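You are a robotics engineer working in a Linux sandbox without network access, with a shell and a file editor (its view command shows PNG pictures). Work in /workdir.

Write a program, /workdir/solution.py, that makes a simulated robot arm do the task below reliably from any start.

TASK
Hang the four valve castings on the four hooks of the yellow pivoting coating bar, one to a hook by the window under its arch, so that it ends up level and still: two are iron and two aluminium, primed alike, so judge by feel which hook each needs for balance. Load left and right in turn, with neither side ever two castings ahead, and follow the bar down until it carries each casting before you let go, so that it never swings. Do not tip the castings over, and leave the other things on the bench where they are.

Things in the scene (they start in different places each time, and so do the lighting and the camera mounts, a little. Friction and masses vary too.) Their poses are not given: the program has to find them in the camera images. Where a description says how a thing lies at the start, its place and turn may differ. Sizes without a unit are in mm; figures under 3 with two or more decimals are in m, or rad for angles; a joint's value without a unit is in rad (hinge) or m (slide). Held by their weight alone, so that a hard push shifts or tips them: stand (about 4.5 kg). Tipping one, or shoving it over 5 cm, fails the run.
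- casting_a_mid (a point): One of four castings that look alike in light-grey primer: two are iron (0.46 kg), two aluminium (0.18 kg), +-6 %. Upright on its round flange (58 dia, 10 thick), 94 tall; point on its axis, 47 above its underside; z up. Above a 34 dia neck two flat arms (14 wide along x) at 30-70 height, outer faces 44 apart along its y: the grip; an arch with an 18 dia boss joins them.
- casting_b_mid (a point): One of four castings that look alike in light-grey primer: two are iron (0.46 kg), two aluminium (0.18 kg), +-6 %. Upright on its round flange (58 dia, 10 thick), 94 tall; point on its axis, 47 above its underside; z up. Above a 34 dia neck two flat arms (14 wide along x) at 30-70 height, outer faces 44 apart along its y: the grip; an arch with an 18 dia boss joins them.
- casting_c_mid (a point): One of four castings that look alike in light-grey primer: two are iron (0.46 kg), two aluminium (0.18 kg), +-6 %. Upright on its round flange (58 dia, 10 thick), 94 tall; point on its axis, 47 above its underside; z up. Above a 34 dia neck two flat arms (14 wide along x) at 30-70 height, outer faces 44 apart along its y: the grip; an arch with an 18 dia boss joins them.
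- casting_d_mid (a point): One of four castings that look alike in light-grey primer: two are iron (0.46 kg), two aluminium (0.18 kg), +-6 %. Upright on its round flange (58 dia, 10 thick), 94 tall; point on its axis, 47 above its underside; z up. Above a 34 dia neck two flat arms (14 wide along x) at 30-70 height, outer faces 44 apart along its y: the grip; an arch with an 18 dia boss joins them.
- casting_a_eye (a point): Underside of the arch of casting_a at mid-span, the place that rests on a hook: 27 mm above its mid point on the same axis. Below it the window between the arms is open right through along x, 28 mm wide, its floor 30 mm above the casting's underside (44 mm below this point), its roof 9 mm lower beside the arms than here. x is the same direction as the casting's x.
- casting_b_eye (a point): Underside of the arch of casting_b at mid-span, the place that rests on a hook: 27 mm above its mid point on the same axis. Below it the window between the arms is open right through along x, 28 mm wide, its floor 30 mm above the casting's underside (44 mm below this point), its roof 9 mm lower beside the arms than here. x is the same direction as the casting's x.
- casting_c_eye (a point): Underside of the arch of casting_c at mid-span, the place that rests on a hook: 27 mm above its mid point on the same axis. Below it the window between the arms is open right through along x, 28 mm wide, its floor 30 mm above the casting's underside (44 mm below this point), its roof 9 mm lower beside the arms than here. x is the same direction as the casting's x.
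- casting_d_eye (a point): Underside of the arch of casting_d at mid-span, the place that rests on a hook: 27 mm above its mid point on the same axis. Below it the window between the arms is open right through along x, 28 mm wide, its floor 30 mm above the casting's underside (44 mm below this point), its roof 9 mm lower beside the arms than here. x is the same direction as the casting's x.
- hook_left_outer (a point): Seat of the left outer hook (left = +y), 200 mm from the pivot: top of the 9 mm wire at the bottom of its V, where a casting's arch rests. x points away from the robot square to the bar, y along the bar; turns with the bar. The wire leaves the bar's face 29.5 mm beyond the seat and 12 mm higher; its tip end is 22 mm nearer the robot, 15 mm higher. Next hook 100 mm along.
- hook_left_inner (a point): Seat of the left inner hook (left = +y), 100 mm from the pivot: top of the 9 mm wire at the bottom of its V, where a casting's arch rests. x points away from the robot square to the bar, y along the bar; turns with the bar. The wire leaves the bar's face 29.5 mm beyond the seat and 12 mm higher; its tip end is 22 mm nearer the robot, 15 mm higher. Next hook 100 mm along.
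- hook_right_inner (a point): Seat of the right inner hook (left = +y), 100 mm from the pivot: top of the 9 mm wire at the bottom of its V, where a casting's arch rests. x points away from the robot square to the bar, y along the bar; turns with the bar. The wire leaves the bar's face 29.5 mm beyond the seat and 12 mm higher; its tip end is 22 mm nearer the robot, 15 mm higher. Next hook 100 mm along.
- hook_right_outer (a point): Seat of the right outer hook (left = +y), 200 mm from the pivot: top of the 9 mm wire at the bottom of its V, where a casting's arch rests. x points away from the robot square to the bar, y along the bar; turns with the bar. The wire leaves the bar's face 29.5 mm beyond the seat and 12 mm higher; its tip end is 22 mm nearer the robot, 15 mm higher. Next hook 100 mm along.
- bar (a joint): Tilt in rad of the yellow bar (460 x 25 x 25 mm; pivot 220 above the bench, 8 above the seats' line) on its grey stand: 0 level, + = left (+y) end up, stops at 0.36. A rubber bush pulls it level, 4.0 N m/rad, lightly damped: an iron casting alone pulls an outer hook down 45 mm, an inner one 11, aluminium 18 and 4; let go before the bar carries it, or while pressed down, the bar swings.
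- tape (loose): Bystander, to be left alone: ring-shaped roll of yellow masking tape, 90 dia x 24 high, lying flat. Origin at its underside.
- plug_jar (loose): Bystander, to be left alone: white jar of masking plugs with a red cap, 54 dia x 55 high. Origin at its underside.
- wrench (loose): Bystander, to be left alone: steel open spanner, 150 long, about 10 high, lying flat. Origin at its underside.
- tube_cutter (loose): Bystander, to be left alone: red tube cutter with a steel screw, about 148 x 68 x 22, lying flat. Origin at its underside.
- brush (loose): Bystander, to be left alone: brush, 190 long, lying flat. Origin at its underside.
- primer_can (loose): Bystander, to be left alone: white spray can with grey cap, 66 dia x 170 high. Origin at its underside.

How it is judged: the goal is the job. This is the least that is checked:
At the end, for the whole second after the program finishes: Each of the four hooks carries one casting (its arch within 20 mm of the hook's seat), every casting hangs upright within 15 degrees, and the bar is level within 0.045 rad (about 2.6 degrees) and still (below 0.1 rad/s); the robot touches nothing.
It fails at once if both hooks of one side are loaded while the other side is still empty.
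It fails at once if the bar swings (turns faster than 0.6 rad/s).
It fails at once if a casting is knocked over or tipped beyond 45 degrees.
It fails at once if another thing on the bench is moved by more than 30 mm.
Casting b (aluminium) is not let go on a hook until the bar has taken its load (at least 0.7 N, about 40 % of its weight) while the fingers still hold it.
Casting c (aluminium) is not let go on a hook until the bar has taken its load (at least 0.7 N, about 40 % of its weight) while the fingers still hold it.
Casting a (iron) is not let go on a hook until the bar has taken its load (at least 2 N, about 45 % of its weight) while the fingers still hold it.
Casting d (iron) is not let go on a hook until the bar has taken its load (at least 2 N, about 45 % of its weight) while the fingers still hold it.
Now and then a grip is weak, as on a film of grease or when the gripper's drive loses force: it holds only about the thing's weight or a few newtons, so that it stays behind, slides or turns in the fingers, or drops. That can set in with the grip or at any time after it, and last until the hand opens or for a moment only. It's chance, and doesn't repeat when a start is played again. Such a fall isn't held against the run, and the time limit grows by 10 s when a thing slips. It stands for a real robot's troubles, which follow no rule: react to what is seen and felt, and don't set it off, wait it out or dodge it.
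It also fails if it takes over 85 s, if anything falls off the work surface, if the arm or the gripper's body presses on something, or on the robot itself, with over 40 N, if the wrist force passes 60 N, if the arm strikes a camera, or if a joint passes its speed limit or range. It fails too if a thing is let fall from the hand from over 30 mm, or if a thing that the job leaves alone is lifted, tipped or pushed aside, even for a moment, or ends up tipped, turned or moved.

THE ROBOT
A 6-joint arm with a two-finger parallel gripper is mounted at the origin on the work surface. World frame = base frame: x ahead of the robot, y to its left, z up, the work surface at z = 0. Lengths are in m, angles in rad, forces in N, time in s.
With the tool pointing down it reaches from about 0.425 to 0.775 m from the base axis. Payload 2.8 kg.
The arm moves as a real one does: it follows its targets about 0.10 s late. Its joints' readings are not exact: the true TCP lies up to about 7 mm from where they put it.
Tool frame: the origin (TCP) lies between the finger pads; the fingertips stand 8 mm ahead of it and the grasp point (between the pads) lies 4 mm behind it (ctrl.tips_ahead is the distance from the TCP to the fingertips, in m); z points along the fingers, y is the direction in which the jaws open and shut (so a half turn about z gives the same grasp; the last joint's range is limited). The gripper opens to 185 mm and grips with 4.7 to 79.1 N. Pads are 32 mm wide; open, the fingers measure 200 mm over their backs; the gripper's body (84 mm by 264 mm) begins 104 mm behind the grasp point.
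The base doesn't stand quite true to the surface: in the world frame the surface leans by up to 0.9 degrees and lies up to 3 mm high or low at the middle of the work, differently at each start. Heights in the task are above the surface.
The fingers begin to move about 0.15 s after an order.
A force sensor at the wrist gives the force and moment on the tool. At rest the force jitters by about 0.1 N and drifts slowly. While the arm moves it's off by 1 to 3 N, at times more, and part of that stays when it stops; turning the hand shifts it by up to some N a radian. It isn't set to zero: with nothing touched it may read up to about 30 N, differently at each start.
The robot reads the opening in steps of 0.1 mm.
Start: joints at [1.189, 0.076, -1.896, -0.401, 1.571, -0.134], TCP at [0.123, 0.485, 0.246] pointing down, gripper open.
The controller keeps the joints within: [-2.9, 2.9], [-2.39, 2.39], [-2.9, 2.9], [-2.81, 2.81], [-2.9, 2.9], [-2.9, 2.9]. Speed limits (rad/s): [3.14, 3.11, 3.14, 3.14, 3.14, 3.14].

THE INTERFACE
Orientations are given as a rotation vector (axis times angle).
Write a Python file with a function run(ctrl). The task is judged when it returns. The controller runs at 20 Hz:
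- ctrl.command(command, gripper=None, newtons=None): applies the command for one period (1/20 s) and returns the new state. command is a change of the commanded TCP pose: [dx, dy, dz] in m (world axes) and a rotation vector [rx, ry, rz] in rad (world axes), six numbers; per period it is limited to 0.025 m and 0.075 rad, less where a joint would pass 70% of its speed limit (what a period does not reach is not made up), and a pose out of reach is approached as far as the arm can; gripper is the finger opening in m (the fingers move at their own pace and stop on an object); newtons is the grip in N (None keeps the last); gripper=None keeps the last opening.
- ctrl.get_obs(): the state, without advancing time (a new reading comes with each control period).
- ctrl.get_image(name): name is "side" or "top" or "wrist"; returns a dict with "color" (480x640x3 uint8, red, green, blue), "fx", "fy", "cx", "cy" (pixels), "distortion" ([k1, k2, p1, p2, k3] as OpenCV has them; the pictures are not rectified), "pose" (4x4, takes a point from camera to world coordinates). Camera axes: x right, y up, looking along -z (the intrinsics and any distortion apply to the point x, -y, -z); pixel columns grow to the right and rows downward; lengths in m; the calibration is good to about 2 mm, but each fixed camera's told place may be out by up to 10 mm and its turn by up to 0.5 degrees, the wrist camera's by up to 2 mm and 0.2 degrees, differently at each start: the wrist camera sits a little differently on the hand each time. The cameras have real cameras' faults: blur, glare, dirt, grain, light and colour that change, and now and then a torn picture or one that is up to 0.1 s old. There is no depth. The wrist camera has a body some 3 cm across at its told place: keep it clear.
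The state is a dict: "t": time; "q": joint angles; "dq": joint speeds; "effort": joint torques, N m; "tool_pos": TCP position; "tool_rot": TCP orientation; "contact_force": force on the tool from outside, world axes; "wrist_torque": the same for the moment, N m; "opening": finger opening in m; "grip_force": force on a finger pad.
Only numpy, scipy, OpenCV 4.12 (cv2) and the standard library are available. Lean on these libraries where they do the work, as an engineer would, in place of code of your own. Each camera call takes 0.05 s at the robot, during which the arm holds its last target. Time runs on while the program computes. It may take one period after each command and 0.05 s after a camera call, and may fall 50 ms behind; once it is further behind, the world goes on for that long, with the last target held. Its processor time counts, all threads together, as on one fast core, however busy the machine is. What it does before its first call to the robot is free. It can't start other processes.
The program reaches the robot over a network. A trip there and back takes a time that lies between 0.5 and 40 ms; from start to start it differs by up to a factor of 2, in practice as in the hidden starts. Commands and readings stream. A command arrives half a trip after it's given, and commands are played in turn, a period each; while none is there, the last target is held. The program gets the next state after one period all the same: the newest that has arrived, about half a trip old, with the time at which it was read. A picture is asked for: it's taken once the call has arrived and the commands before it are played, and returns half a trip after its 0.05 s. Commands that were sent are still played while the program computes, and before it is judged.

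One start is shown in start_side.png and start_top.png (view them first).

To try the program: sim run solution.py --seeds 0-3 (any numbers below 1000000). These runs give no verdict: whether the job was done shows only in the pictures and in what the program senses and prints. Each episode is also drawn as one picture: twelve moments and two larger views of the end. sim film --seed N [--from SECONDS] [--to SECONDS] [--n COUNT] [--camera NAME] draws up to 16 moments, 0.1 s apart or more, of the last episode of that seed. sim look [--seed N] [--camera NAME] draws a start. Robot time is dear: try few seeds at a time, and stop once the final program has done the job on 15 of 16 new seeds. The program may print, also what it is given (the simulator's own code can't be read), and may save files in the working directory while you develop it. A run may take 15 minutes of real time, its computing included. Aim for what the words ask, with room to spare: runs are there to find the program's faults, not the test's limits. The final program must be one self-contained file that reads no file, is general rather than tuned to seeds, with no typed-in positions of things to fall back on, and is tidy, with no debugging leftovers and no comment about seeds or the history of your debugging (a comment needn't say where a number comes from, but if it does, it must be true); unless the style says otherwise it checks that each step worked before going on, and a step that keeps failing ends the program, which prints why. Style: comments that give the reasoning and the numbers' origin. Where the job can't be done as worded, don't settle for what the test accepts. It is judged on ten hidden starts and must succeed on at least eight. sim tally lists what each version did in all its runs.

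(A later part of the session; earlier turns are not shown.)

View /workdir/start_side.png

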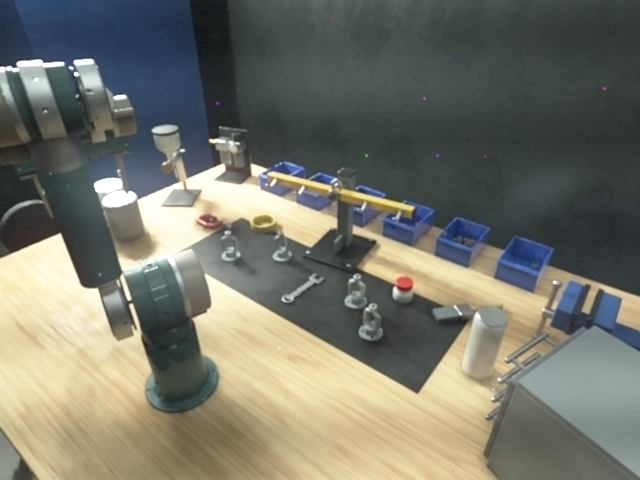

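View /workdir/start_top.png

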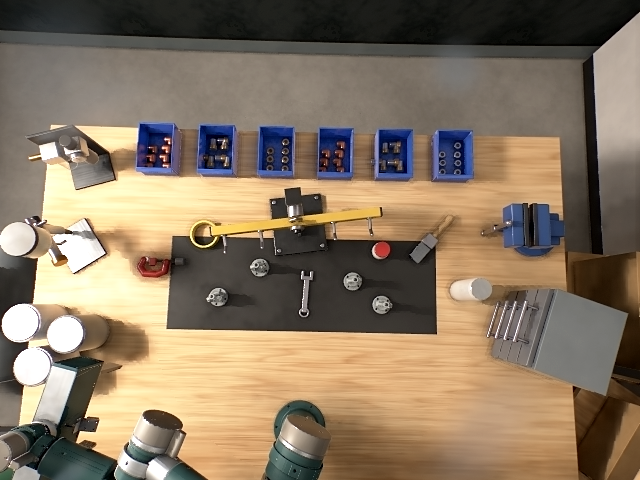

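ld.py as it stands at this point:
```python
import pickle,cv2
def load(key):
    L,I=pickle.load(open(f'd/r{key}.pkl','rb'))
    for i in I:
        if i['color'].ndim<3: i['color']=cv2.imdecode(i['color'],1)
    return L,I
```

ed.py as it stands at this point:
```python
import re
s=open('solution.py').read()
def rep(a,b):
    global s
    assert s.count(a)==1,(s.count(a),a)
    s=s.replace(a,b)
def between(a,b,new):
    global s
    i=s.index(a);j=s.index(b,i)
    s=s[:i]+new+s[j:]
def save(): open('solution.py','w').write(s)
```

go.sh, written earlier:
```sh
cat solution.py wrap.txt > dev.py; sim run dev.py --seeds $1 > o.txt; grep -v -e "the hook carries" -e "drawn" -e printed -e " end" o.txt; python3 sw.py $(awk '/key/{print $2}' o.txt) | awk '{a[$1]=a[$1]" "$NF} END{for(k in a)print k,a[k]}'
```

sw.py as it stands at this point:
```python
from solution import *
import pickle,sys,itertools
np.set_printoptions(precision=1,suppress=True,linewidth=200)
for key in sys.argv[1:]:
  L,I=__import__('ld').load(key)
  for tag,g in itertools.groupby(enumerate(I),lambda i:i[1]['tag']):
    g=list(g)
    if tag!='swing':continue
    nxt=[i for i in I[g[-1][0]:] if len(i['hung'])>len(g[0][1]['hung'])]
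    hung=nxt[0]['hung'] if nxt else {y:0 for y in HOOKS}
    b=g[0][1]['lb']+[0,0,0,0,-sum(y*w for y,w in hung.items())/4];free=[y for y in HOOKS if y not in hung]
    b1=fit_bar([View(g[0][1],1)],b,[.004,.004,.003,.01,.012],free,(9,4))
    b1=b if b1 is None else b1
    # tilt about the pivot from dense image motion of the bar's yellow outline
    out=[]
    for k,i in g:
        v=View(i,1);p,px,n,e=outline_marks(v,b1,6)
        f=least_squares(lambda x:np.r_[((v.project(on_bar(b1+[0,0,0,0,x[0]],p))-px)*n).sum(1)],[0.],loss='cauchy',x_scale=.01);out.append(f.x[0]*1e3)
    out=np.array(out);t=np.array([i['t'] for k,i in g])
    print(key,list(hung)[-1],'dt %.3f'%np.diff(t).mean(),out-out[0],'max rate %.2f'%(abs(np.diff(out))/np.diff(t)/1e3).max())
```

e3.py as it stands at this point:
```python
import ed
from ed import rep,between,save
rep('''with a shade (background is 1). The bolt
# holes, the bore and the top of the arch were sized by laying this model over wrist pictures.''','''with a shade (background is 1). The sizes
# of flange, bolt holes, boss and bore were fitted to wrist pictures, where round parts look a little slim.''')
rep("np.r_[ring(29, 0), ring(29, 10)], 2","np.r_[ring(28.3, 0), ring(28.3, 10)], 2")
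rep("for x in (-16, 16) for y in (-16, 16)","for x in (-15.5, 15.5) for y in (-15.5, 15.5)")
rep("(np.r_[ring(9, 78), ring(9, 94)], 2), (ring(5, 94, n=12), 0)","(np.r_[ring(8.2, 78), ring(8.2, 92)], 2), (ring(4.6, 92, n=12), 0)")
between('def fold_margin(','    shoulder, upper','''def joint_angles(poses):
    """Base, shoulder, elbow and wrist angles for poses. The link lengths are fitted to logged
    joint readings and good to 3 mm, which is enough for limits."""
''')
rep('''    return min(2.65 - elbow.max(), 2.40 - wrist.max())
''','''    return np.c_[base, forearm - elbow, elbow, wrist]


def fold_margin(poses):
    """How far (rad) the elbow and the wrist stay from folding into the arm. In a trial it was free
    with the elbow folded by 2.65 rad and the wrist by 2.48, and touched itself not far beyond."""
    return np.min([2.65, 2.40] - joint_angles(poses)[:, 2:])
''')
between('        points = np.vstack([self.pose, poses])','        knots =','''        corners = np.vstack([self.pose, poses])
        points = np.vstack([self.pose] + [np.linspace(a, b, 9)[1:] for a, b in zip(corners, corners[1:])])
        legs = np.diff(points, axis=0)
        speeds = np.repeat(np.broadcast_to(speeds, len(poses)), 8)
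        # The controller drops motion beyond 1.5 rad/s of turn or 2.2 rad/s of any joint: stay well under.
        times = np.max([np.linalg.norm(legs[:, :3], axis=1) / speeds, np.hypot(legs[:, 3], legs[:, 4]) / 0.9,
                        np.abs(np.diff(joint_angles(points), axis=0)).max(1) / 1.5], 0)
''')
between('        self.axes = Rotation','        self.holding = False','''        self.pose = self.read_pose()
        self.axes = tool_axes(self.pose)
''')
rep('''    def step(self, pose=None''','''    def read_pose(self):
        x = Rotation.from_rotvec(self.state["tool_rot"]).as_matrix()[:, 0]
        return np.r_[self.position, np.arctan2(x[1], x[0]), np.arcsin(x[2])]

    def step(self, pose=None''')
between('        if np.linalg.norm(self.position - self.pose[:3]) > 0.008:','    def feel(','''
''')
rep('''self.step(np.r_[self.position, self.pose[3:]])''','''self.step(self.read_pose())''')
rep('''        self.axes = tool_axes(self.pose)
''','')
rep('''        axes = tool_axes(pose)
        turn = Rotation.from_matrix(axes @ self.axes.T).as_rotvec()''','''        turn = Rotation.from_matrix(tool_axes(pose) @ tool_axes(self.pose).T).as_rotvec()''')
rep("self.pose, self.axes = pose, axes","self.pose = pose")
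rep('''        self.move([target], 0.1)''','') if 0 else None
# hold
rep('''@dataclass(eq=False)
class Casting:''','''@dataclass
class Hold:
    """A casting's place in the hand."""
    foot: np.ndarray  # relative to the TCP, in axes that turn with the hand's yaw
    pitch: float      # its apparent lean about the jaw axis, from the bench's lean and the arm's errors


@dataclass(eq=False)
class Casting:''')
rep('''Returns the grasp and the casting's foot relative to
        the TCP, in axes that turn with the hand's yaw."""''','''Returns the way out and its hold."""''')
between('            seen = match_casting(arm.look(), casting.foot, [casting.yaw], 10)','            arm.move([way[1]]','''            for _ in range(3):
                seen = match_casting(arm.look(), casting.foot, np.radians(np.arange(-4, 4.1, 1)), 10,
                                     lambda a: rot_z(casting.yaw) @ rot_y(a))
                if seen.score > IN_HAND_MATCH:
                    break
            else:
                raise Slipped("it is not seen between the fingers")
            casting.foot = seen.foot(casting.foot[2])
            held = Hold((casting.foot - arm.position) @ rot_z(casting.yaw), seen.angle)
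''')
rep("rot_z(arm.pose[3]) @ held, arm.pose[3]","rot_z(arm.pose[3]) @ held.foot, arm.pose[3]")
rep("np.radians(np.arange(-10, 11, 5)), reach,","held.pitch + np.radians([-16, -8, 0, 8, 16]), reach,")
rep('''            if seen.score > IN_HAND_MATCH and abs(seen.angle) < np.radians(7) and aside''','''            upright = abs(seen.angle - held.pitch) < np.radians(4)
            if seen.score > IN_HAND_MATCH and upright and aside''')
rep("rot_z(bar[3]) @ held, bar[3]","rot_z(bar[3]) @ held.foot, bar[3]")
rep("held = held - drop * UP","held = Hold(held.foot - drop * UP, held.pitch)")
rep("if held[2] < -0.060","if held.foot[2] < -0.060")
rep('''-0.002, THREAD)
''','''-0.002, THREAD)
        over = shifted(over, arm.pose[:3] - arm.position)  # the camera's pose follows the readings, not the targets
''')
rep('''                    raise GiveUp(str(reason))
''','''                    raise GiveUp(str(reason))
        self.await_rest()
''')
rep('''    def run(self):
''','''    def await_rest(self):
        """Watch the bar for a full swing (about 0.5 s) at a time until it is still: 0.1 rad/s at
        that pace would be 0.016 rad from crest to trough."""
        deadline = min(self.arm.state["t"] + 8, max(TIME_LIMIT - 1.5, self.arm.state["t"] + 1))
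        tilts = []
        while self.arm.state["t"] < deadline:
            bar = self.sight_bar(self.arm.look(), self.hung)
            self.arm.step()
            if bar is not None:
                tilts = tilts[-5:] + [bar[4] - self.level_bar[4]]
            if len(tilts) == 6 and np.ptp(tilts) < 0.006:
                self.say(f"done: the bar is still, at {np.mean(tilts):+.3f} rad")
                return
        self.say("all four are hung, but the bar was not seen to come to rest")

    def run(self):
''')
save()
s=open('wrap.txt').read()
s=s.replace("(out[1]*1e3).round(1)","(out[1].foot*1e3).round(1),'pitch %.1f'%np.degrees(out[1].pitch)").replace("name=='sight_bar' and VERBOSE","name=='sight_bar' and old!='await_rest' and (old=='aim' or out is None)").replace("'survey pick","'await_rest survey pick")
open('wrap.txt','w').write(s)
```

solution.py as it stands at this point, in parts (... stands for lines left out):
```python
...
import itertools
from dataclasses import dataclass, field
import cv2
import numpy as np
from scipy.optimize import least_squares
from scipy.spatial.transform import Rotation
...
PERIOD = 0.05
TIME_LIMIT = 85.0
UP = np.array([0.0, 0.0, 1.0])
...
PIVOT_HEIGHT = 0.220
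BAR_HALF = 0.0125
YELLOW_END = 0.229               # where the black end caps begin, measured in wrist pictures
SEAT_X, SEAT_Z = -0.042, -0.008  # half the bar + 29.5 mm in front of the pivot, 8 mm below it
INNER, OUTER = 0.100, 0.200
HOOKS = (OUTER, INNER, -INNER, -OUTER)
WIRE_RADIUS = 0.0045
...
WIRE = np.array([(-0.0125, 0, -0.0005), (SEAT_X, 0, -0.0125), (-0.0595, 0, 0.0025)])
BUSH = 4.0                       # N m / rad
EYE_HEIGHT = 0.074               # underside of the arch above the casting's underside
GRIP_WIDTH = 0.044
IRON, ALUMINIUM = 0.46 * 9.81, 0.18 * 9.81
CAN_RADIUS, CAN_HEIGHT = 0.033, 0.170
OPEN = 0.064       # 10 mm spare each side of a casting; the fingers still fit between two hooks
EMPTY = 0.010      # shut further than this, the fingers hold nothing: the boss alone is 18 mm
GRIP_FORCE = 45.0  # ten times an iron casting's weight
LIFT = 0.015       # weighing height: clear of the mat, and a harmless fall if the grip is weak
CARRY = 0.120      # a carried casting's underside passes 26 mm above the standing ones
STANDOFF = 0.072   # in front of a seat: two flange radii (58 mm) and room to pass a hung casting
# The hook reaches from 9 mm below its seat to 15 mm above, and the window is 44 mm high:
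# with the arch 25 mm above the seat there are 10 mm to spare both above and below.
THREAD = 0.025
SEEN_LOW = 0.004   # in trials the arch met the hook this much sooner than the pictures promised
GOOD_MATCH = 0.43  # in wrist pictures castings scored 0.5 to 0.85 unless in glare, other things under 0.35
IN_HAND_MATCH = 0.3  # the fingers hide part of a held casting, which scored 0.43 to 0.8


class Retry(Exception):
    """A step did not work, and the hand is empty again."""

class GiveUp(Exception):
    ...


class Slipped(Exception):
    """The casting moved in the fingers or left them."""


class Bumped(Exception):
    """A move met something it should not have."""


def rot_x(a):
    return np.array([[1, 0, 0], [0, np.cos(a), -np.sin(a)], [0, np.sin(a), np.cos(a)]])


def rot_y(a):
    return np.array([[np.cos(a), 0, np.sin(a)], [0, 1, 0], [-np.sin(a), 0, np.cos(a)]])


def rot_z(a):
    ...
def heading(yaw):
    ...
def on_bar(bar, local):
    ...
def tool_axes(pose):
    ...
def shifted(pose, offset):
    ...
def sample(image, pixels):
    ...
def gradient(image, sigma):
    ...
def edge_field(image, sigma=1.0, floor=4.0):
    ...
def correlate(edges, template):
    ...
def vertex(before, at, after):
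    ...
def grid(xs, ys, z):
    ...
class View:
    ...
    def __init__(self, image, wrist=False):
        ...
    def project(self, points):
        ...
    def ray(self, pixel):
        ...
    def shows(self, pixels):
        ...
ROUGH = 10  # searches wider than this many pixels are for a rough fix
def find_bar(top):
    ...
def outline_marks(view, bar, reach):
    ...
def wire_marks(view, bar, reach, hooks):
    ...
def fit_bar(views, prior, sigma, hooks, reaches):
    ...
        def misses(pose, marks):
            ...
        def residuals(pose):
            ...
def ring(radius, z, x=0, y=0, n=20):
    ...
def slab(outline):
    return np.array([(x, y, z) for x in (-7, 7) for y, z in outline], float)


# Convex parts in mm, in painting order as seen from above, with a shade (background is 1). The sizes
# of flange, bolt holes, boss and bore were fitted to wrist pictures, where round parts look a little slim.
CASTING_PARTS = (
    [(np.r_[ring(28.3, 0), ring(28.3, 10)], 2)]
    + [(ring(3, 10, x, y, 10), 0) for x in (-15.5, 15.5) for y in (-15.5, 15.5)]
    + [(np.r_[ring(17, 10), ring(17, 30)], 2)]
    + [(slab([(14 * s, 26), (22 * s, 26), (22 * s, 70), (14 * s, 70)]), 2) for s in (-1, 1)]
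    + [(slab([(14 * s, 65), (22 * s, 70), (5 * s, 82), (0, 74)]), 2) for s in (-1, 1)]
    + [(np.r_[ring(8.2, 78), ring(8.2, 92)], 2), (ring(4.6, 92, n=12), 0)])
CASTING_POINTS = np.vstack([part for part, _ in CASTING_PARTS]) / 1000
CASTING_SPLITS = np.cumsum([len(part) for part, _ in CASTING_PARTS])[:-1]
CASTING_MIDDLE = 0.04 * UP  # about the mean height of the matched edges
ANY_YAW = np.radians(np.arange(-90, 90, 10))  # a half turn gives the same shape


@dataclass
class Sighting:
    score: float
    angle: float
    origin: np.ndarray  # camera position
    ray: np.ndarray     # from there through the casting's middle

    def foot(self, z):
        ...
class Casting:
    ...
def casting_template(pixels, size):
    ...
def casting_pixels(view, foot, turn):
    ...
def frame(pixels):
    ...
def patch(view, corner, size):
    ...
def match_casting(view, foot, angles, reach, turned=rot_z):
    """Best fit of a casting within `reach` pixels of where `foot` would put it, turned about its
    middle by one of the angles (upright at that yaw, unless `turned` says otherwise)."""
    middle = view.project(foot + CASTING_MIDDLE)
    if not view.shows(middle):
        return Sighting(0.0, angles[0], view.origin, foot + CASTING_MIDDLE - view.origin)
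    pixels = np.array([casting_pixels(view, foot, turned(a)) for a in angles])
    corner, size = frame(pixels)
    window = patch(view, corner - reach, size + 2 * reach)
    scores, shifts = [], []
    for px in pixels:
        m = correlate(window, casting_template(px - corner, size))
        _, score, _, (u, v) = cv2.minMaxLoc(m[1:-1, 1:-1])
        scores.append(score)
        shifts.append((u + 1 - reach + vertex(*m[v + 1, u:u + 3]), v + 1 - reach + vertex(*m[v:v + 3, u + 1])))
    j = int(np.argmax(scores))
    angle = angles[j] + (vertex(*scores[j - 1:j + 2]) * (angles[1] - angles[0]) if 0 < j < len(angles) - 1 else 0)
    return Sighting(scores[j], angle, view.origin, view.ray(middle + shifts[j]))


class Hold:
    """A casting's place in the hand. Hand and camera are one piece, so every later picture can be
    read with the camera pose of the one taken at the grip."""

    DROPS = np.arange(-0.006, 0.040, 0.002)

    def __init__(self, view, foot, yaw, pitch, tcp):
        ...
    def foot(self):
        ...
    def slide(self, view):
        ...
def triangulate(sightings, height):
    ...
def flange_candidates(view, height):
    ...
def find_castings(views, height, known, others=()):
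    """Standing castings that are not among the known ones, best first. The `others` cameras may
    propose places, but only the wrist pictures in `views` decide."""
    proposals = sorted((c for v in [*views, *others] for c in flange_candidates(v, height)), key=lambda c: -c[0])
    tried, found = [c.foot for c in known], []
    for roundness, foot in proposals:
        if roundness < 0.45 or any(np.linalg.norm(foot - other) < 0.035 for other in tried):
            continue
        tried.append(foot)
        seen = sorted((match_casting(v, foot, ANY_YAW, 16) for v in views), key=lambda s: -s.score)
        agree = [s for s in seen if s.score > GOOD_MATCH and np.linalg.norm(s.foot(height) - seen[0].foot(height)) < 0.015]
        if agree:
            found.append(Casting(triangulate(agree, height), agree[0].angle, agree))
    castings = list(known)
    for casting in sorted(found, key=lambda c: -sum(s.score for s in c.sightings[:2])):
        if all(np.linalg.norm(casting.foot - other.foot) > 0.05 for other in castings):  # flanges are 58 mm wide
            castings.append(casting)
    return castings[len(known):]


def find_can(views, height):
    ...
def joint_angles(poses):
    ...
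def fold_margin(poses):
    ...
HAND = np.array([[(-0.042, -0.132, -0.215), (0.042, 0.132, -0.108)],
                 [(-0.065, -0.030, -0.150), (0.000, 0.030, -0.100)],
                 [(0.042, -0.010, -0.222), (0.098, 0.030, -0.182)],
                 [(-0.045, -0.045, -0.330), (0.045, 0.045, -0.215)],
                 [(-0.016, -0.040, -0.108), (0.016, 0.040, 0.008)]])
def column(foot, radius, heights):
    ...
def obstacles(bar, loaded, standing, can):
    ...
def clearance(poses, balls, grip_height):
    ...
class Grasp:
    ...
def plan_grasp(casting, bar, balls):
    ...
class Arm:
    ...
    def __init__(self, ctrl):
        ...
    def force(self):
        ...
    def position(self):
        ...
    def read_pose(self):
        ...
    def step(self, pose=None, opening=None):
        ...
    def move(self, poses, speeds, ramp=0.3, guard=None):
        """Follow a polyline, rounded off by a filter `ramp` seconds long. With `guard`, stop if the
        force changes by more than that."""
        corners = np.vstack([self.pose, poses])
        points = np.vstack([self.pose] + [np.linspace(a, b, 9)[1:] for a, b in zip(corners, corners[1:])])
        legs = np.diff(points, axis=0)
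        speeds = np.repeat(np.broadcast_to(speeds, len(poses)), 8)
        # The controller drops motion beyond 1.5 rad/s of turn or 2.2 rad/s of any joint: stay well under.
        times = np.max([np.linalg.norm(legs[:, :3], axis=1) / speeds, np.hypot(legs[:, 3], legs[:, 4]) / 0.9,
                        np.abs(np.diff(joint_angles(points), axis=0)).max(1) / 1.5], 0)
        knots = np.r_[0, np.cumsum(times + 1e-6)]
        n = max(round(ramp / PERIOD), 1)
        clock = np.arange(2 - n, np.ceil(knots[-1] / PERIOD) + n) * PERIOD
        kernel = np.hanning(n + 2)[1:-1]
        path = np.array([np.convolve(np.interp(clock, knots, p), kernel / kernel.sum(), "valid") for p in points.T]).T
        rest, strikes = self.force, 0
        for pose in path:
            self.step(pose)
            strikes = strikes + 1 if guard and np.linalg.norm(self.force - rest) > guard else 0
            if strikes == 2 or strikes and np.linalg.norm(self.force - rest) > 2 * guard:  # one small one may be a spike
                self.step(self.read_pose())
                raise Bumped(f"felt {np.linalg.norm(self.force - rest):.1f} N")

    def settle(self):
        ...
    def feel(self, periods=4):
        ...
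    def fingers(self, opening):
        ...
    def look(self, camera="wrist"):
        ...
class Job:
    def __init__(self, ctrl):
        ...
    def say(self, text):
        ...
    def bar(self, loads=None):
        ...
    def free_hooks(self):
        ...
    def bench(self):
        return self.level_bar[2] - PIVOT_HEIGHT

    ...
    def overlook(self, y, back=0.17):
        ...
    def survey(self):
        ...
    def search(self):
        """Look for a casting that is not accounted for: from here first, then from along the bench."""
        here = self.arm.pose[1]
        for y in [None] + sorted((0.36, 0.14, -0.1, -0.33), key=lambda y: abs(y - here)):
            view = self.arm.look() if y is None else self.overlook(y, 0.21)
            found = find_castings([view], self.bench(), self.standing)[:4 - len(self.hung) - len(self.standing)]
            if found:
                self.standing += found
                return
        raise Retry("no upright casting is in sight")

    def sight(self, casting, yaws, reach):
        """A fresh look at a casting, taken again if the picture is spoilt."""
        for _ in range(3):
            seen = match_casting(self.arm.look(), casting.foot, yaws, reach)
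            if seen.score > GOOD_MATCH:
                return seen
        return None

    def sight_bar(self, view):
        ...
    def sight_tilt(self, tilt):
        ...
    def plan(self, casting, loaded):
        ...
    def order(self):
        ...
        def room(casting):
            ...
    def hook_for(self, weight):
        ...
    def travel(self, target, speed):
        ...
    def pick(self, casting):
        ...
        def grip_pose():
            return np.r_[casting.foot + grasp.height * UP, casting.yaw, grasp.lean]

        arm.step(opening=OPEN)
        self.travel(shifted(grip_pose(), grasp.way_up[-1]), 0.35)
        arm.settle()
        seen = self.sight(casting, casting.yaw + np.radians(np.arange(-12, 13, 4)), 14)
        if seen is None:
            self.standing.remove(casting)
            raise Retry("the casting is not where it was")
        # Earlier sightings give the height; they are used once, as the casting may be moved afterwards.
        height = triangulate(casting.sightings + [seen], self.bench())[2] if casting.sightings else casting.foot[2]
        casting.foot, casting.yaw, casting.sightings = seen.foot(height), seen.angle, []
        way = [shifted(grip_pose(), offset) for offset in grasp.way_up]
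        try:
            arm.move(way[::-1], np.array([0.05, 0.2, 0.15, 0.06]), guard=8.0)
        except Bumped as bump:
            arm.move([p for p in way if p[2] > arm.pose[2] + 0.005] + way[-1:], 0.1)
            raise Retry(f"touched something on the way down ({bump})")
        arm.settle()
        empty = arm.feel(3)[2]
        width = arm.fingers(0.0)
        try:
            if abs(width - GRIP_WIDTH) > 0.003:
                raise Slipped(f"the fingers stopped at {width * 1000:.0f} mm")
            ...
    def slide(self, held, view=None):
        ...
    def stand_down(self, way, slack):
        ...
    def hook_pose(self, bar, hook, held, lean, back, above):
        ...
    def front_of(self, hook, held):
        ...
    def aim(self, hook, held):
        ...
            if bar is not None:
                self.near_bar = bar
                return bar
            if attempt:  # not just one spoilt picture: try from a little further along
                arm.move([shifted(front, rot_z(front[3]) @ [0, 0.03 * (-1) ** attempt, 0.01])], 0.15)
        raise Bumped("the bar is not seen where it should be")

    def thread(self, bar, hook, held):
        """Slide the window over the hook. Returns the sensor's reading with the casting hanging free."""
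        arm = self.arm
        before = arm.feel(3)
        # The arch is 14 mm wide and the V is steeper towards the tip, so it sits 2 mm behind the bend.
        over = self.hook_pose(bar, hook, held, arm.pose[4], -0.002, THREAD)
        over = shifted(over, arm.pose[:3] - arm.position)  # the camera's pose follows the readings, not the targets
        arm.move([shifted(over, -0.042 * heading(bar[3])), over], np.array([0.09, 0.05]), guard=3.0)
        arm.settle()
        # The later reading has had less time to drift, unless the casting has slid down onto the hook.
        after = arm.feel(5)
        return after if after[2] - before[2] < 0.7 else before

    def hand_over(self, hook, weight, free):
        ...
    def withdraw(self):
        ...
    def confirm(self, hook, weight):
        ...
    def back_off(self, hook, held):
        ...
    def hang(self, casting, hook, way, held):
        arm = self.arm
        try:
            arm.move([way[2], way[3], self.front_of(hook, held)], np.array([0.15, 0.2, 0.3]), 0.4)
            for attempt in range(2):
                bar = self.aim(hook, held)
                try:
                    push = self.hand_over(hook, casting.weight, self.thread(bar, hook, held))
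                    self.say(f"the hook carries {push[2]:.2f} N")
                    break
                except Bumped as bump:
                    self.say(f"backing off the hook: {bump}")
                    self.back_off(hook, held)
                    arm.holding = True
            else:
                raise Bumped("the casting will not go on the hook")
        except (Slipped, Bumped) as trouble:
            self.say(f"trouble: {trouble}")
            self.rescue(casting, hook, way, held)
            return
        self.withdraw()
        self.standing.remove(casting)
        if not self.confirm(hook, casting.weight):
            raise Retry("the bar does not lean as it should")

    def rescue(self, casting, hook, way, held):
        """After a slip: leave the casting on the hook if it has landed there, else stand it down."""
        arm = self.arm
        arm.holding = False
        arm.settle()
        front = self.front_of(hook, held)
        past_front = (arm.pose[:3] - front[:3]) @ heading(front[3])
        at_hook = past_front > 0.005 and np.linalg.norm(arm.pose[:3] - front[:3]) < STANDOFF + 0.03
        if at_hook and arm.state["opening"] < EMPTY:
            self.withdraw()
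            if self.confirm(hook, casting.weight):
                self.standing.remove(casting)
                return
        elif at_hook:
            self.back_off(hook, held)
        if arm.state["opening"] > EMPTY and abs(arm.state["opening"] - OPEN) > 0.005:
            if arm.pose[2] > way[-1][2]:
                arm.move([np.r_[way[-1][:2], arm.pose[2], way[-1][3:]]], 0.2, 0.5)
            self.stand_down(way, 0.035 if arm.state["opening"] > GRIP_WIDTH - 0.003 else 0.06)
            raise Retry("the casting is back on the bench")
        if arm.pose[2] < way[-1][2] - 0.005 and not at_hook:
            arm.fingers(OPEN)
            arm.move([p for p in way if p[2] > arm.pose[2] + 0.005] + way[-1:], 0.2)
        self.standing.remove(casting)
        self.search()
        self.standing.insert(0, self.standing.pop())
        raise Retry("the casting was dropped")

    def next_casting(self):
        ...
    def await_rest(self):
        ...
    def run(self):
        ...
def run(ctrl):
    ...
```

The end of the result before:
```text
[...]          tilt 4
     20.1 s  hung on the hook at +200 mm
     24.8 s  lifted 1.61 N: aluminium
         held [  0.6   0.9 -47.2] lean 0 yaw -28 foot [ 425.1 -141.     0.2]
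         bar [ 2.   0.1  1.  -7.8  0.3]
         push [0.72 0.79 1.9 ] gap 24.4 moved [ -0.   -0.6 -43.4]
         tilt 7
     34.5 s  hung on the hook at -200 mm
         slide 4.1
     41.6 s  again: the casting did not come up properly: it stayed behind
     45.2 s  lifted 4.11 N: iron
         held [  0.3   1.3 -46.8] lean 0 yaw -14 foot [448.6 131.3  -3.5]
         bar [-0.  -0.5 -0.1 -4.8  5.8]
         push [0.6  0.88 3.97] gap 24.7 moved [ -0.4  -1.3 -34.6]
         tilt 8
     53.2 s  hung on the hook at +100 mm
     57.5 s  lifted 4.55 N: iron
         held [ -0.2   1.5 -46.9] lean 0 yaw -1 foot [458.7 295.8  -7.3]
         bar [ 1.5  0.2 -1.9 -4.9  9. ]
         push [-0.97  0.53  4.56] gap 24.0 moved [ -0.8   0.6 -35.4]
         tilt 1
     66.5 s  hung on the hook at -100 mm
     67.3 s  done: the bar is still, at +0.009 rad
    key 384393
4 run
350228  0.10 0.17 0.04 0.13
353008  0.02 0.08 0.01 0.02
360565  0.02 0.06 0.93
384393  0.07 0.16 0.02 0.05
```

```bash
cd /workdir; python3 sw.py 360565; cat > t14.py <<'E'
from solution import *
import ld,sys
np.set_printoptions(precision=2,suppress=True,linewidth=220)
G={350228:[20.3,25.4,17.1,29.6],353008:[18.9,19.8+3.1*0,20.6,22.3],360565:[15.7,19.3,22.1],384393:[21.6,24.4,24.7,24.0],344975:[18.8,19.8,18.8,15.6],349275:[17.1,16.7,18.6,17.4],388152:[19,20.9,24.3,21]}
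for key,g in G.items():
  L,I=ld.load(key);n=0
  for k,i in enumerate(I):
    if i['tag']=='pick' and i['obs']['opening']>.05: hov=i
    if i['tag']=='pick' and i['obs']['opening']<.05: gr=i
    if i['tag']=='aim' and I[k-1]['tag']=='slide':
        v=View(gr,1);o=gr['obs'];A=Rotation.from_rotvec(o['tool_rot']).as_matrix();yaw=np.arctan2(A[1,0],A[0,0]);h=.067 if o['tool_pos'][2]>.058 else .047
        D=np.arange(-.012,.0121,.003);sc=[]
        for d in D:
            s=match_casting(v,o['tool_pos']-(h+d)*UP,np.radians(np.arange(-3,3.1,.5)),8,lambda a:rot_z(yaw)@rot_y(a));sc.append(s.score)
        sc=np.array(sc);j=sc.argmax();m=abs(np.arange(len(D))-j)<=2;c=np.polyfit(D[m],sc[m],2)
        # hook seen from the aim view with a loose height prior
        e=i['lb']+[0,0,0,0,-sum(y*w for y,w in i['hung'].items())/4];fr=[y for y in HOOKS if y not in i['hung']];w=View(i,1)
        hk=min(fr,key=lambda y:abs(on_bar(e,(0,y,0))[1]-i['obs']['tool_pos'][1]));z=[]
        for sg in ([0.004, 0.004, 0.003, 0.01, 0.012],[0.004, 0.004, 0.01, 0.01, 0.012],[0.004, 0.004, 0.01, 0.01, 0.005]):
            b=fit_bar([w],e,sg,fr,(9,4));z.append((on_bar(b,(0,hk,0))-on_bar(e,(0,hk,0)))[2]*1e3)
        print(key,'gap',g[n],'inhand %.1f'%(-c[1]/2/c[0]*1e3),'hook',hk,np.array(z),'lean %.0f'%np.degrees(np.arcsin(A[2,0])),(o['tool_pos']*1e3).round());n+=1
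E
python3 t14.py
```

```text
360565 0.2 dt 0.078 [ 0.  -0.2  1.6  0.6 -0.1  0.7  0.8  1.9  1.6  0.9] max rate 0.02
360565 -0.2 dt 0.077 [ 0.  -0.4 -0.   4.4  9.1 10.8  9.9  7.   5.1  5.5] max rate 0.06
360565 -0.2 dt 0.078 [  0.  -10.8 -35.3  34.5  34.   49.4  36.  -30.2  28.9  42.7] max rate 0.93
350228 gap 20.3 inhand 1.0 hook -0.2 [-0.53 -0.51  0.05] lean 20 [ 504. -169.   49.]
350228 gap 25.4 inhand 0.6 hook 0.1 [-1.07 -1.16 -1.11] lean 20 [504.  95.  46.]
350228 gap 17.1 inhand -4.0 hook -0.1 [-2.98 -3.77 -3.98] lean 0 [ 358. -220.   51.]
350228 gap 29.6 inhand -31.8 hook 0.2 [0.69 1.56 1.52] lean 0 [452. 323.  44.]
353008 gap 18.9 inhand 2.7 hook 0.2 [-1.04 -1.15 -1.22] lean 7 [471. 113.  49.]
353008 gap 19.8 inhand 7.4 hook -0.2 [1.18 1.31 1.35] lean 0 [ 489. -123.   47.]
353008 gap 20.6 inhand -0.8 hook 0.1 [-1.05 -1.08 -1.13] lean 0 [ 352. -341.   51.]
353008 gap 22.3 inhand 6.9 hook -0.1 [-1.27 -1.56 -1.65] lean 0 [437. 320.  46.]
360565 gap 15.7 inhand 7.8 hook 0.2 [-2.67 -3.04 -2.85] lean 20 [461. 127.  49.]
360565 gap 19.3 inhand 0.1 hook -0.2 [0.62 0.55 0.9 ] lean 20 [ 431. -341.   67.]
360565 gap 22.1 inhand -9.6 hook 0.1 [-1.59 -1.64 -1.54] lean 0 [427. 279.  46.]
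384393 gap 21.6 inhand -2.5 hook 0.2 [0.08 0.08 0.06] lean -8 [ 425. -368.   64.]
384393 gap 24.4 inhand -6.7 hook -0.2 [0.99 1.04 1.17] lean 0 [ 424. -141.   47.]
384393 gap 24.7 inhand -7.4 hook 0.1 [0.43 0.42 0.29] lean 0 [448. 130.  43.]
384393 gap 24.0 inhand -10.7 hook -0.1 [-2.85 -3.53 -3.75] lean 0 [459. 294.  40.]
344975 gap 18.8 inhand -8.1 hook -0.1 [-1.   -0.96 -0.91] lean 7 [ 445. -121.   46.]
344975 gap 19.8 inhand -11.2 hook 0.1 [0.27 0.2  0.49] lean 7 [419.  83.  47.]
344975 gap 18.8 inhand -8.9 hook -0.2 [-0.91 -1.68 -1.56] lean 0 [ 402. -219.   45.]
344975 gap 15.6 inhand -10.7 hook 0.2 [0.33 0.73 0.72] lean 0 [332. 289.  47.]
349275 gap 17.1 inhand 2.9 hook 0.1 [-1.35 -1.39 -1.43] lean 20 [494. 177.  50.]
349275 gap 16.7 inhand 239.9 hook -0.2 [-2.32 -2.35 -2.  ] lean 7 [419. -96.  46.]
349275 gap 18.6 inhand -7.3 hook 0.2 [-0.57 -1.38 -1.39] lean 0 [ 390. -280.   44.]
349275 gap 17.4 inhand 9.6 hook -0.1 [-1.93 -2.37 -2.41] lean 0 [364. 237.  53.]
388152 gap 19 inhand -4.5 hook 0.2 [0.23 0.25 0.25] lean 0 [ 420. -266.   52.]
388152 gap 20.9 inhand -1.6 hook -0.2 [0.83 0.97 1.07] lean 0 [433. -52.  52.]
388152 gap 24.3 inhand -7.4 hook 0.1 [0.87 0.9  1.26] lean 0 [441.  83.  49.]
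388152 gap 21 inhand -6.6 hook -0.1 [-2.6  -3.24 -3.46] lean 0 [413. 281.  52.]
```

```bash
cd /workdir; cat > e6.py <<'E'
import ed
from ed import rep,between,save
rep('''    ray: np.ndarray     # from there through the casting's middle
''','''    ray: np.ndarray     # from there through the casting's middle
    scores: list        # for each angle tried
''')
rep("foot + CASTING_MIDDLE - view.origin)","foot + CASTING_MIDDLE - view.origin, [])")
rep("view.ray(middle + shifts[j]))","view.ray(middle + shifts[j]), scores)")
rep('''            found.append(Casting(triangulate(agree, height), agree[0].angle, agree))
''','''            # From straight above, the bolt holes make yaws a quarter turn apart look alike; slanting
            # views show the arms, so all of them vote.
            votes = np.sum([s.scores for s in agree], 0)
            j = votes.argmax()
            yaw = ANY_YAW[j] + vertex(*votes[np.arange(j - 1, j + 2) % len(votes)]) * (ANY_YAW[1] - ANY_YAW[0])
            found.append(Casting(triangulate(agree, height), yaw, agree))
''')
rep('''                raise Slipped(f"the fingers stopped''','''                if 0.013 < width < 0.020:  # the boss or the narrow sides of the arms: a quarter turn out
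                    casting.yaw -= np.copysign(np.pi / 2, casting.yaw)
                raise Slipped(f"the fingers stopped''')
rep('''    """A move met something it should not have."""
''','''    """A move met something it should not have."""

    def __init__(self, reason, push=(0, 0, 0)):
        super().__init__(reason)
        self.push = np.asarray(push, float)
''')
rep('''                self.step(self.read_pose())
                raise Bumped(f"felt {np.linalg.norm(self.force - rest):.1f} N")''','''                push = self.force - rest
                self.step(self.read_pose())
                raise Bumped(f"felt {np.linalg.norm(push):.1f} N", push)''')
rep("def thread(self, bar, hook, held):","def thread(self, bar, hook, held, nudge):")
rep("over = shifted(over, arm.pose[:3] - arm.position)  # the camera's pose follows the readings, not the targets",
    "# The camera's pose follows the readings, not the targets.\n        over = shifted(over, arm.pose[:3] - arm.position + nudge)")
rep("if after[2] - before[2] < 0.7 else","if abs(after[2] - before[2]) < 0.7 else")
rep("unless the casting has slid down onto the hook.","unless the casting already touches the hook.")
rep("self.thread(bar, hook, held))","self.thread(bar, hook, held, nudge))")
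rep('''            for attempt in range(2):
                bar = self.aim''','''            nudge = np.zeros(3)
            for _ in range(3):
                bar = self.aim''')
rep('''                    self.back_off(hook, held)
                    arm.holding = True''','''                    # The hook's round tip pushes the casting the way it has to go.
                    across = bump.push - heading(bar[3]) * (bump.push @ heading(bar[3]))
                    nudge += 0.004 * across / max(np.linalg.norm(across), 1.0)
                    self.back_off(hook, held)
                    arm.holding = True''')
rep("        return self.level_bar[2] - PIVOT_HEIGHT","        return self.level_bar[2] + SEEN_LOW - PIVOT_HEIGHT")
rep("# in trials the arch met the hook this much sooner than the pictures promised","# in trials the bar was this much higher, against the castings, than the pictures put it")
save()
s=open('sw.py').read()
s=s.replace("hung=nxt[0]['hung'] if nxt else {y:0 for y in HOOKS}","i0=g[0][1];hk=min(HOOKS,key=lambda y:abs(on_bar(i0['lb'],(-.042,y,0))[1]-i0['obs']['tool_pos'][1]));hung={**i0['hung'],hk:IRON if abs(hk)<.15 else ALUMINIUM}")
open('sw.py','w').write(s)
E
python3 e6.py; python3 sw.py 360565; cat > t15.py <<'E'
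from solution import *
import ld,sys,glob
np.set_printoptions(precision=2,suppress=True,linewidth=220)
for f in glob.glob('d/r3*.pkl'):
  key=f[3:-4]
  if key=='359674':continue
  L,I=ld.load(key);V=[View(i,1) for i in I[2:5]]
  for c in find_castings(V,0,[],[View(I[0])]):
    S_=np.array([s.scores for s in c.sightings]);j=S_.sum(0).argmax()
    print(key,(c.foot*1e3).round(),round(np.degrees(c.yaw)),S_[:,j],S_[:,j]-S_[:,j-9])
E
python3 t15.py
```

```text
360565 0.2 dt 0.078 [ 0.  -0.2  1.6  0.6 -0.1  0.7  0.8  1.9  1.6  0.9] max rate 0.02
360565 -0.2 dt 0.077 [ 0.  -0.4 -0.   4.4  9.1 10.8  9.9  7.   5.1  5.5] max rate 0.06
360565 0.1 dt 0.078 [ 0.   0.1  2.6 12.1 20.9 22.4 21.8 17.6 13.1 11.9] max rate 0.13
344975 [ 401. -218.   -1.] 39 [0.91 0.87 0.82] [0.21 0.16 0.08]
344975 [418.  84.   1.] -19 [0.9  0.88 0.45] [0.21 0.17 0.06]
344975 [ 443. -121.   -0.] -14 [0.88 0.81 0.78] [0.4  0.11 0.1 ]
344975 [330. 290.   1.] 12 [0.54 0.53] [0.12 0.2 ]
344975 [ 523. -270.   -0.] -69 [0.44] [0.04]
360565 [ 429. -341.    1.] -11 [0.93 0.91] [0.13 0.35]
360565 [461. 127.   3.] 28 [0.88 0.84 0.6 ] [0.14 0.08 0.18]
360565 [459. -81.   2.] -27 [0.88 0.8  0.8 ] [0.01 0.27 0.13]
360565 [425. 278.   1.] -25 [0.84 0.67] [0.06 0.19]
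360565 [ 502. -292.    0.] 71 [0.45 0.43] [0.06 0.1 ]
388152 [432. -52.   5.] 20 [0.86 0.85 0.71] [0.25 0.21 0.16]
388152 [440.  82.   3.] -2 [0.86 0.79] [0.18 0.17]
388152 [ 418. -267.    5.] 27 [0.81 0.75 0.75] [0.11 0.14 0.15]
388152 [410. 281.   0.] 8 [0.83] [0.2]
388152 [ 499. -216.    0.] 54 [0.51] [0.06]
349275 [ 388. -281.   -1.] 0 [0.88 0.87 0.7 ] [0.25 0.29 0.43]
349275 [418. -96.   0.] 31 [0.89 0.86 0.85] [0.22 0.21 0.16]
349275 [364. 237.   6.] 2 [0.89 0.81 0.65] [0.22 0.21 0.33]
349275 [494. 177.   4.] -7 [0.84 0.81 0.6 ] [0.05 0.11 0.32]
348380 [ 393. -270.   -0.] 2 [0.85 0.84] [0.31 0.19]
348380 [ 438. -149.    1.] -36 [0.81 0.79 0.76] [0.17 0.18 0.35]
348380 [460. 100.   1.] -35 [0.8  0.76] [0.17 0.21]
348380 [374. 257.   2.] -17 [0.8 0.6] [0.19 0.09]
348380 [ 535. -215.    7.] 10 [0.49 0.42] [0.1  0.03]
350228 [ 503. -170.    3.] -12 [0.87 0.85 0.79] [0.41 0.14 0.04]
350228 [503.  95.   1.] 9 [0.87 0.81] [0.15 0.06]
350228 [ 357. -219.    5.] -17 [0.83 0.83 0.75] [0.28 0.27 0.42]
350228 [452. 323.  -0.] 1 [0.81] [0.21]
353008 [435. 320.   2.] -7 [0.84 0.79] [0.17 0.27]
353008 [ 487. -123.    2.] -1 [0.8  0.79 0.79] [0.18 0.27 0.14]
353008 [470. 114.   3.] -3 [0.79 0.76 0.71] [0.12 0.17 0.26]
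353008 [ 349. -341.    5.] -18 [0.76 0.74 0.48] [0.2  0.39 0.14]
353008 [ 516. -276.    0.] 16 [0.53] [0.16]
384393 [ 422. -140.    2.] -27 [0.82 0.8  0.78] [0.4  0.2  0.16]
384393 [444. 127.   0.] -10 [0.84 0.74] [0.11 0.13]
384393 [ 424. -368.    1.] 10 [0.79 0.59] [0.12 0.2 ]
384393 [459. 294.  -0.] -1 [0.83] [0.22]
```

```bash
cd /workdir; cat > e7.py <<'E'
import ed
from ed import rep,between,save
rep('''class Hold:''','''def is_casting(view, seen, height):
    """The plug jar is as round and as wide as a flange and can match passably, but its cap is red."""
    if seen.score < GOOD_MATCH:
        return False
    rgb = sample(view.rgb, view.project(seen.foot(height) + np.array([ring(r, 0.055) for r in (0.006, 0.016)])))
    redness = (rgb[..., 0] - rgb[..., 1:].max(-1)) / (rgb[..., 0] + 40)
    return np.mean(redness > 0.25) < 0.25


class Hold:''')
between('        seen = sorted((match_casting(v, foot, ANY_YAW','        if agree:','''        seen = [match_casting(v, foot, ANY_YAW, 16) for v in views]
        seen = sorted((s for v, s in zip(views, seen) if is_casting(v, s, height)), key=lambda s: -s.score)
        agree = [s for s in seen if np.linalg.norm(s.foot(height) - seen[0].foot(height)) < 0.015]
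''')
rep('''            seen = match_casting(self.arm.look(), casting.foot, yaws, reach)
            if seen.score > GOOD_MATCH:''','''            view = self.arm.look()
            seen = match_casting(view, casting.foot, yaws, reach)
            if is_casting(view, seen, casting.foot[2]):''')
rep("GOOD_MATCH = 0.43  # in wrist pictures castings scored 0.5 to 0.85 unless in glare, other things under 0.35",
"GOOD_MATCH = 0.45  # in wrist pictures castings scored 0.5 to 0.9 unless in glare, other things (bar the jar) less")
save()
E
python3 e7.py; python3 t15.py | cut -d' ' -f1 | uniq -c; sed -i "s/and VERBOSE: print('     held/and 0: print('     held/; s/(old=='aim' or out is None)/out is None/" wrap.txt; sh go.sh 14,100-104 | grep -v -e lifted -e tilt
```

```text
      4 344975
      4 360565
      4 388152
      4 349275
      4 348380
      4 350228
      4 353008
      4 384393
seed 14: ran (60.99 s, 1.22 s of it while the program computed)
  peaks (forces smoothed over 0.04 s; joint_speed as a share of its limit): {'wrist_N': 6.28, 'joint_speed': 0.46}
      5.1 s  found the bar and 4 castings
          [ 0.588 -0.04   0.217  0.105  0.003] can [ 0.432 -0.46   0.001] [([429, -341, 1], -11, [0.93, 0.91]), ([461, 127, 3], 28, [0.87, 0.83, 0.56]), ([459, -81, 2], -26, [0.88, 0.8, 0.8]), ([425, 278, 2], -24, [0.84, 0.68])]
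         slide 2.9
         slide 3.4
     12.5 s  the casting has slid 3 mm
         push [1.94 0.91 4.65] gap 21.4 moved [  0.8   0.9 -33. ]
     18.7 s  hung on the hook at -100 mm
         slide -2.6
         push [0.87 0.67 1.75] gap 15.7 moved [  0.1   0.6 -33.3]
     31.0 s  hung on the hook at +200 mm
         push [1.33 0.15 1.85] gap 21.4 moved [  0.5   2.4 -39.9]
     45.4 s  hung on the hook at -200 mm
         push [ 2.68 -0.64  4.32] gap 16.6 moved [  1.3  -0.2 -27.4]
     58.6 s  hung on the hook at +100 mm
     59.5 s  done: the bar is still, at +0.006 rad
    key 360565
seed 100: ran (67.33 s, 1.33 s of it while the program computed)
  peaks (forces smoothed over 0.04 s; joint_speed as a share of its limit): {'wrist_N': 5.97, 'joint_speed': 0.47}
      5.0 s  found the bar and 4 castings
          [ 0.615 -0.025  0.217  0.185  0.012] can [ 0.446 -0.467  0.001] [([449, 109, 1], 0, [0.85, 0.74]), ([403, -109, 2], 1, [0.76, 0.73, 0.66]), ([410, -265, 3], 14, [0.72, 0.69, 0.67]), ([492, 264, 2], -29, [0.87, 0.53])]
         push [-0.67  0.81  1.94] gap 16.4 moved [  0.8   2.3 -35.8]
     19.0 s  hung on the hook at -200 mm
         push [3.04 0.68 4.51] gap 17.5 moved [  0.8   0.2 -28.7]
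     33.1 s  hung on the hook at +100 mm
     40.5 s  again: this side needs the other metal
         push [-1.15  0.34  4.58] gap 19.1 moved [  1.1   1.7 -30.6]
     52.3 s  hung on the hook at -100 mm
         push [0.49 0.74 1.7 ] gap 18.7 moved [  0.2   0.5 -35.8]
     65.0 s  hung on the hook at +200 mm
     65.8 s  done: the bar is still, at +0.003 rad
    key 376793
seed 101: ran (61.35 s, 1.28 s of it while the program computed)
  peaks (forces smoothed over 0.04 s; joint_speed as a share of its limit): {'wrist_N': 6.1, 'joint_speed': 0.47}
      5.5 s  found the bar and 4 castings
          [ 0.571 -0.048  0.217  0.062 -0.003] can [ 0.453 -0.516  0.001] [([444, 75, 0], -20, [0.9, 0.87]), ([459, -302, 1], -16, [0.87, 0.86]), ([430, -162, 2], -16, [0.84, 0.83, 0.83]), ([440, 349, 1], -22, [0.8])]
         push [ 0.81 -0.94  1.89] gap 19.3 moved [  0.5  -1.7 -38.3]
     19.1 s  hung on the hook at +200 mm
         push [ 1.82 -0.03  1.84] gap 18.0 moved [  0.1  -0.1 -36.4]
     32.3 s  hung on the hook at -200 mm
         push [4.28 3.48 4.  ] gap 19.3 moved [  1.4  -2.5 -29.3]
     45.2 s  hung on the hook at +100 mm
         push [2.21 1.74 4.52] gap 16.1 moved [  1.2  -0.7 -27.4]
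     58.9 s  hung on the hook at -100 mm
     59.8 s  done: the bar is still, at +0.002 rad
    key 333521
seed 102: ran (72.17 s, 1.72 s of it while the program computed)
  peaks (forces smoothed over 0.04 s; joint_speed as a share of its limit): {'wrist_N': 15.99, 'joint_speed': 0.39}
      5.5 s  found the bar and 4 castings
          [ 0.603  0.047  0.212 -0.078  0.004] can [ 0.432 -0.488 -0.004] [([431, -78, -1], -12, [0.81, 0.77, 0.61]), ([435, -259, -2], -6, [0.82, 0.76, 0.61]), ([411, 124, -1], 28, [0.82, 0.74]), ([385, 291, -4], 22, [0.56])]
         slide 6.7
     13.1 s  again: the casting did not come up properly: it stayed behind
         push [2.14 0.3  4.09] gap 18.8 moved [  1.1  -1.7 -29. ]
     25.4 s  hung on the hook at +100 mm
         push [ 1.   -0.02  1.91] gap 17.6 moved [  0.7  -0.5 -36.7]
     38.4 s  hung on the hook at -200 mm
     45.6 s  again: this side needs the other metal
         push [-1.41  1.18  4.43] gap 19.5 moved [  1.2   1.4 -30.6]
     57.1 s  hung on the hook at -100 mm
         push [0.79 0.43 1.97] gap 21.1 moved [  0.    0.7 -40.8]
     69.8 s  hung on the hook at +200 mm
     70.7 s  done: the bar is still, at +0.007 rad
    key 349456
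seed 103: ran (68.03 s, 1.51 s of it while the program computed)
  peaks (forces smoothed over 0.04 s; joint_speed as a share of its limit): {'wrist_N': 6.08, 'joint_speed': 0.47}
      5.5 s  found the bar and 4 castings
          [ 0.576 -0.056  0.215 -0.019  0.012] can [ 0.411 -0.516 -0.001] [([456, -95, 0], -23, [0.86, 0.76, 0.67]), ([335, -256, 0], 15, [0.83, 0.77, 0.64]), ([404, 154, 0], 14, [0.84, 0.72]), ([444, 306, 0], 6, [0.85, 0.53])]
     12.6 s  again: the casting did not come up properly: the grip has lost its force
         push [0.71 0.68 1.93] gap 16.4 moved [  0.6   1.7 -35.8]
     24.1 s  hung on the hook at -200 mm
         push [ 1.71 -0.67  1.75] gap 17.1 moved [  0.2   0.5 -34.6]
     38.5 s  hung on the hook at +200 mm
         slide 5.2
     45.5 s  the casting has slid 5 mm
         push [1.54 0.62 4.89] gap 24.0 moved [  1.5   1.1 -36.2]
     52.0 s  hung on the hook at -100 mm
         push [ 2.51 -1.43  4.38] gap 18.8 moved [  0.8   0.7 -29.8]
     65.6 s  hung on the hook at +100 mm
     66.5 s  done: the bar is still, at +0.001 rad
    key 349516
seed 104: ran (70.63 s, 1.53 s of it while the program computed)
  peaks (forces smoothed over 0.04 s; joint_speed as a share of its limit): {'wrist_N': 6.34, 'joint_speed': 0.45}
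      5.1 s  found the bar and 4 castings
          [0.589 0.011 0.215 0.097 0.01 ] can [ 0.425 -0.502 -0.001] [([466, -76, 1], -20, [0.86, 0.84, 0.66]), ([434, -264, 1], 22, [0.81, 0.8, 0.76]), ([477, 129, 1], 23, [0.83, 0.68]), ([339, 326, -1], -9, [0.76])]
         push [3.46 3.28 4.1 ] gap 23.6 moved [  1.1  -1.4 -33.8]
     19.4 s  hung on the hook at +100 mm
         slide 1.6
         push [1.32 1.29 1.81] gap 20.2 moved [  0.3  -0.1 -38.3]
     31.4 s  hung on the hook at -200 mm
     38.4 s  again: this side needs the other metal
         push [0.4  1.03 1.49] gap 25.1 moved [ -0.1  -2.1 -40. ]
     55.3 s  hung on the hook at +200 mm
         push [ 2.06 -0.12  4.07] gap 18.8 moved [  0.7   0.4 -29. ]
     68.3 s  hung on the hook at -100 mm
     69.1 s  done: the bar is still, at +0.008 rad
    key 380311
6 run
380311  0.10 0.04 0.12 0.12
349516  0.03 0.15 0.01 0.05
333521  0.11 0.10 0.02 0.09
349456  0.11 0.13 0.08 0.05
360565  0.12 0.06 0.02 0.07
376793  0.11 0.05 0.05 0.08
```

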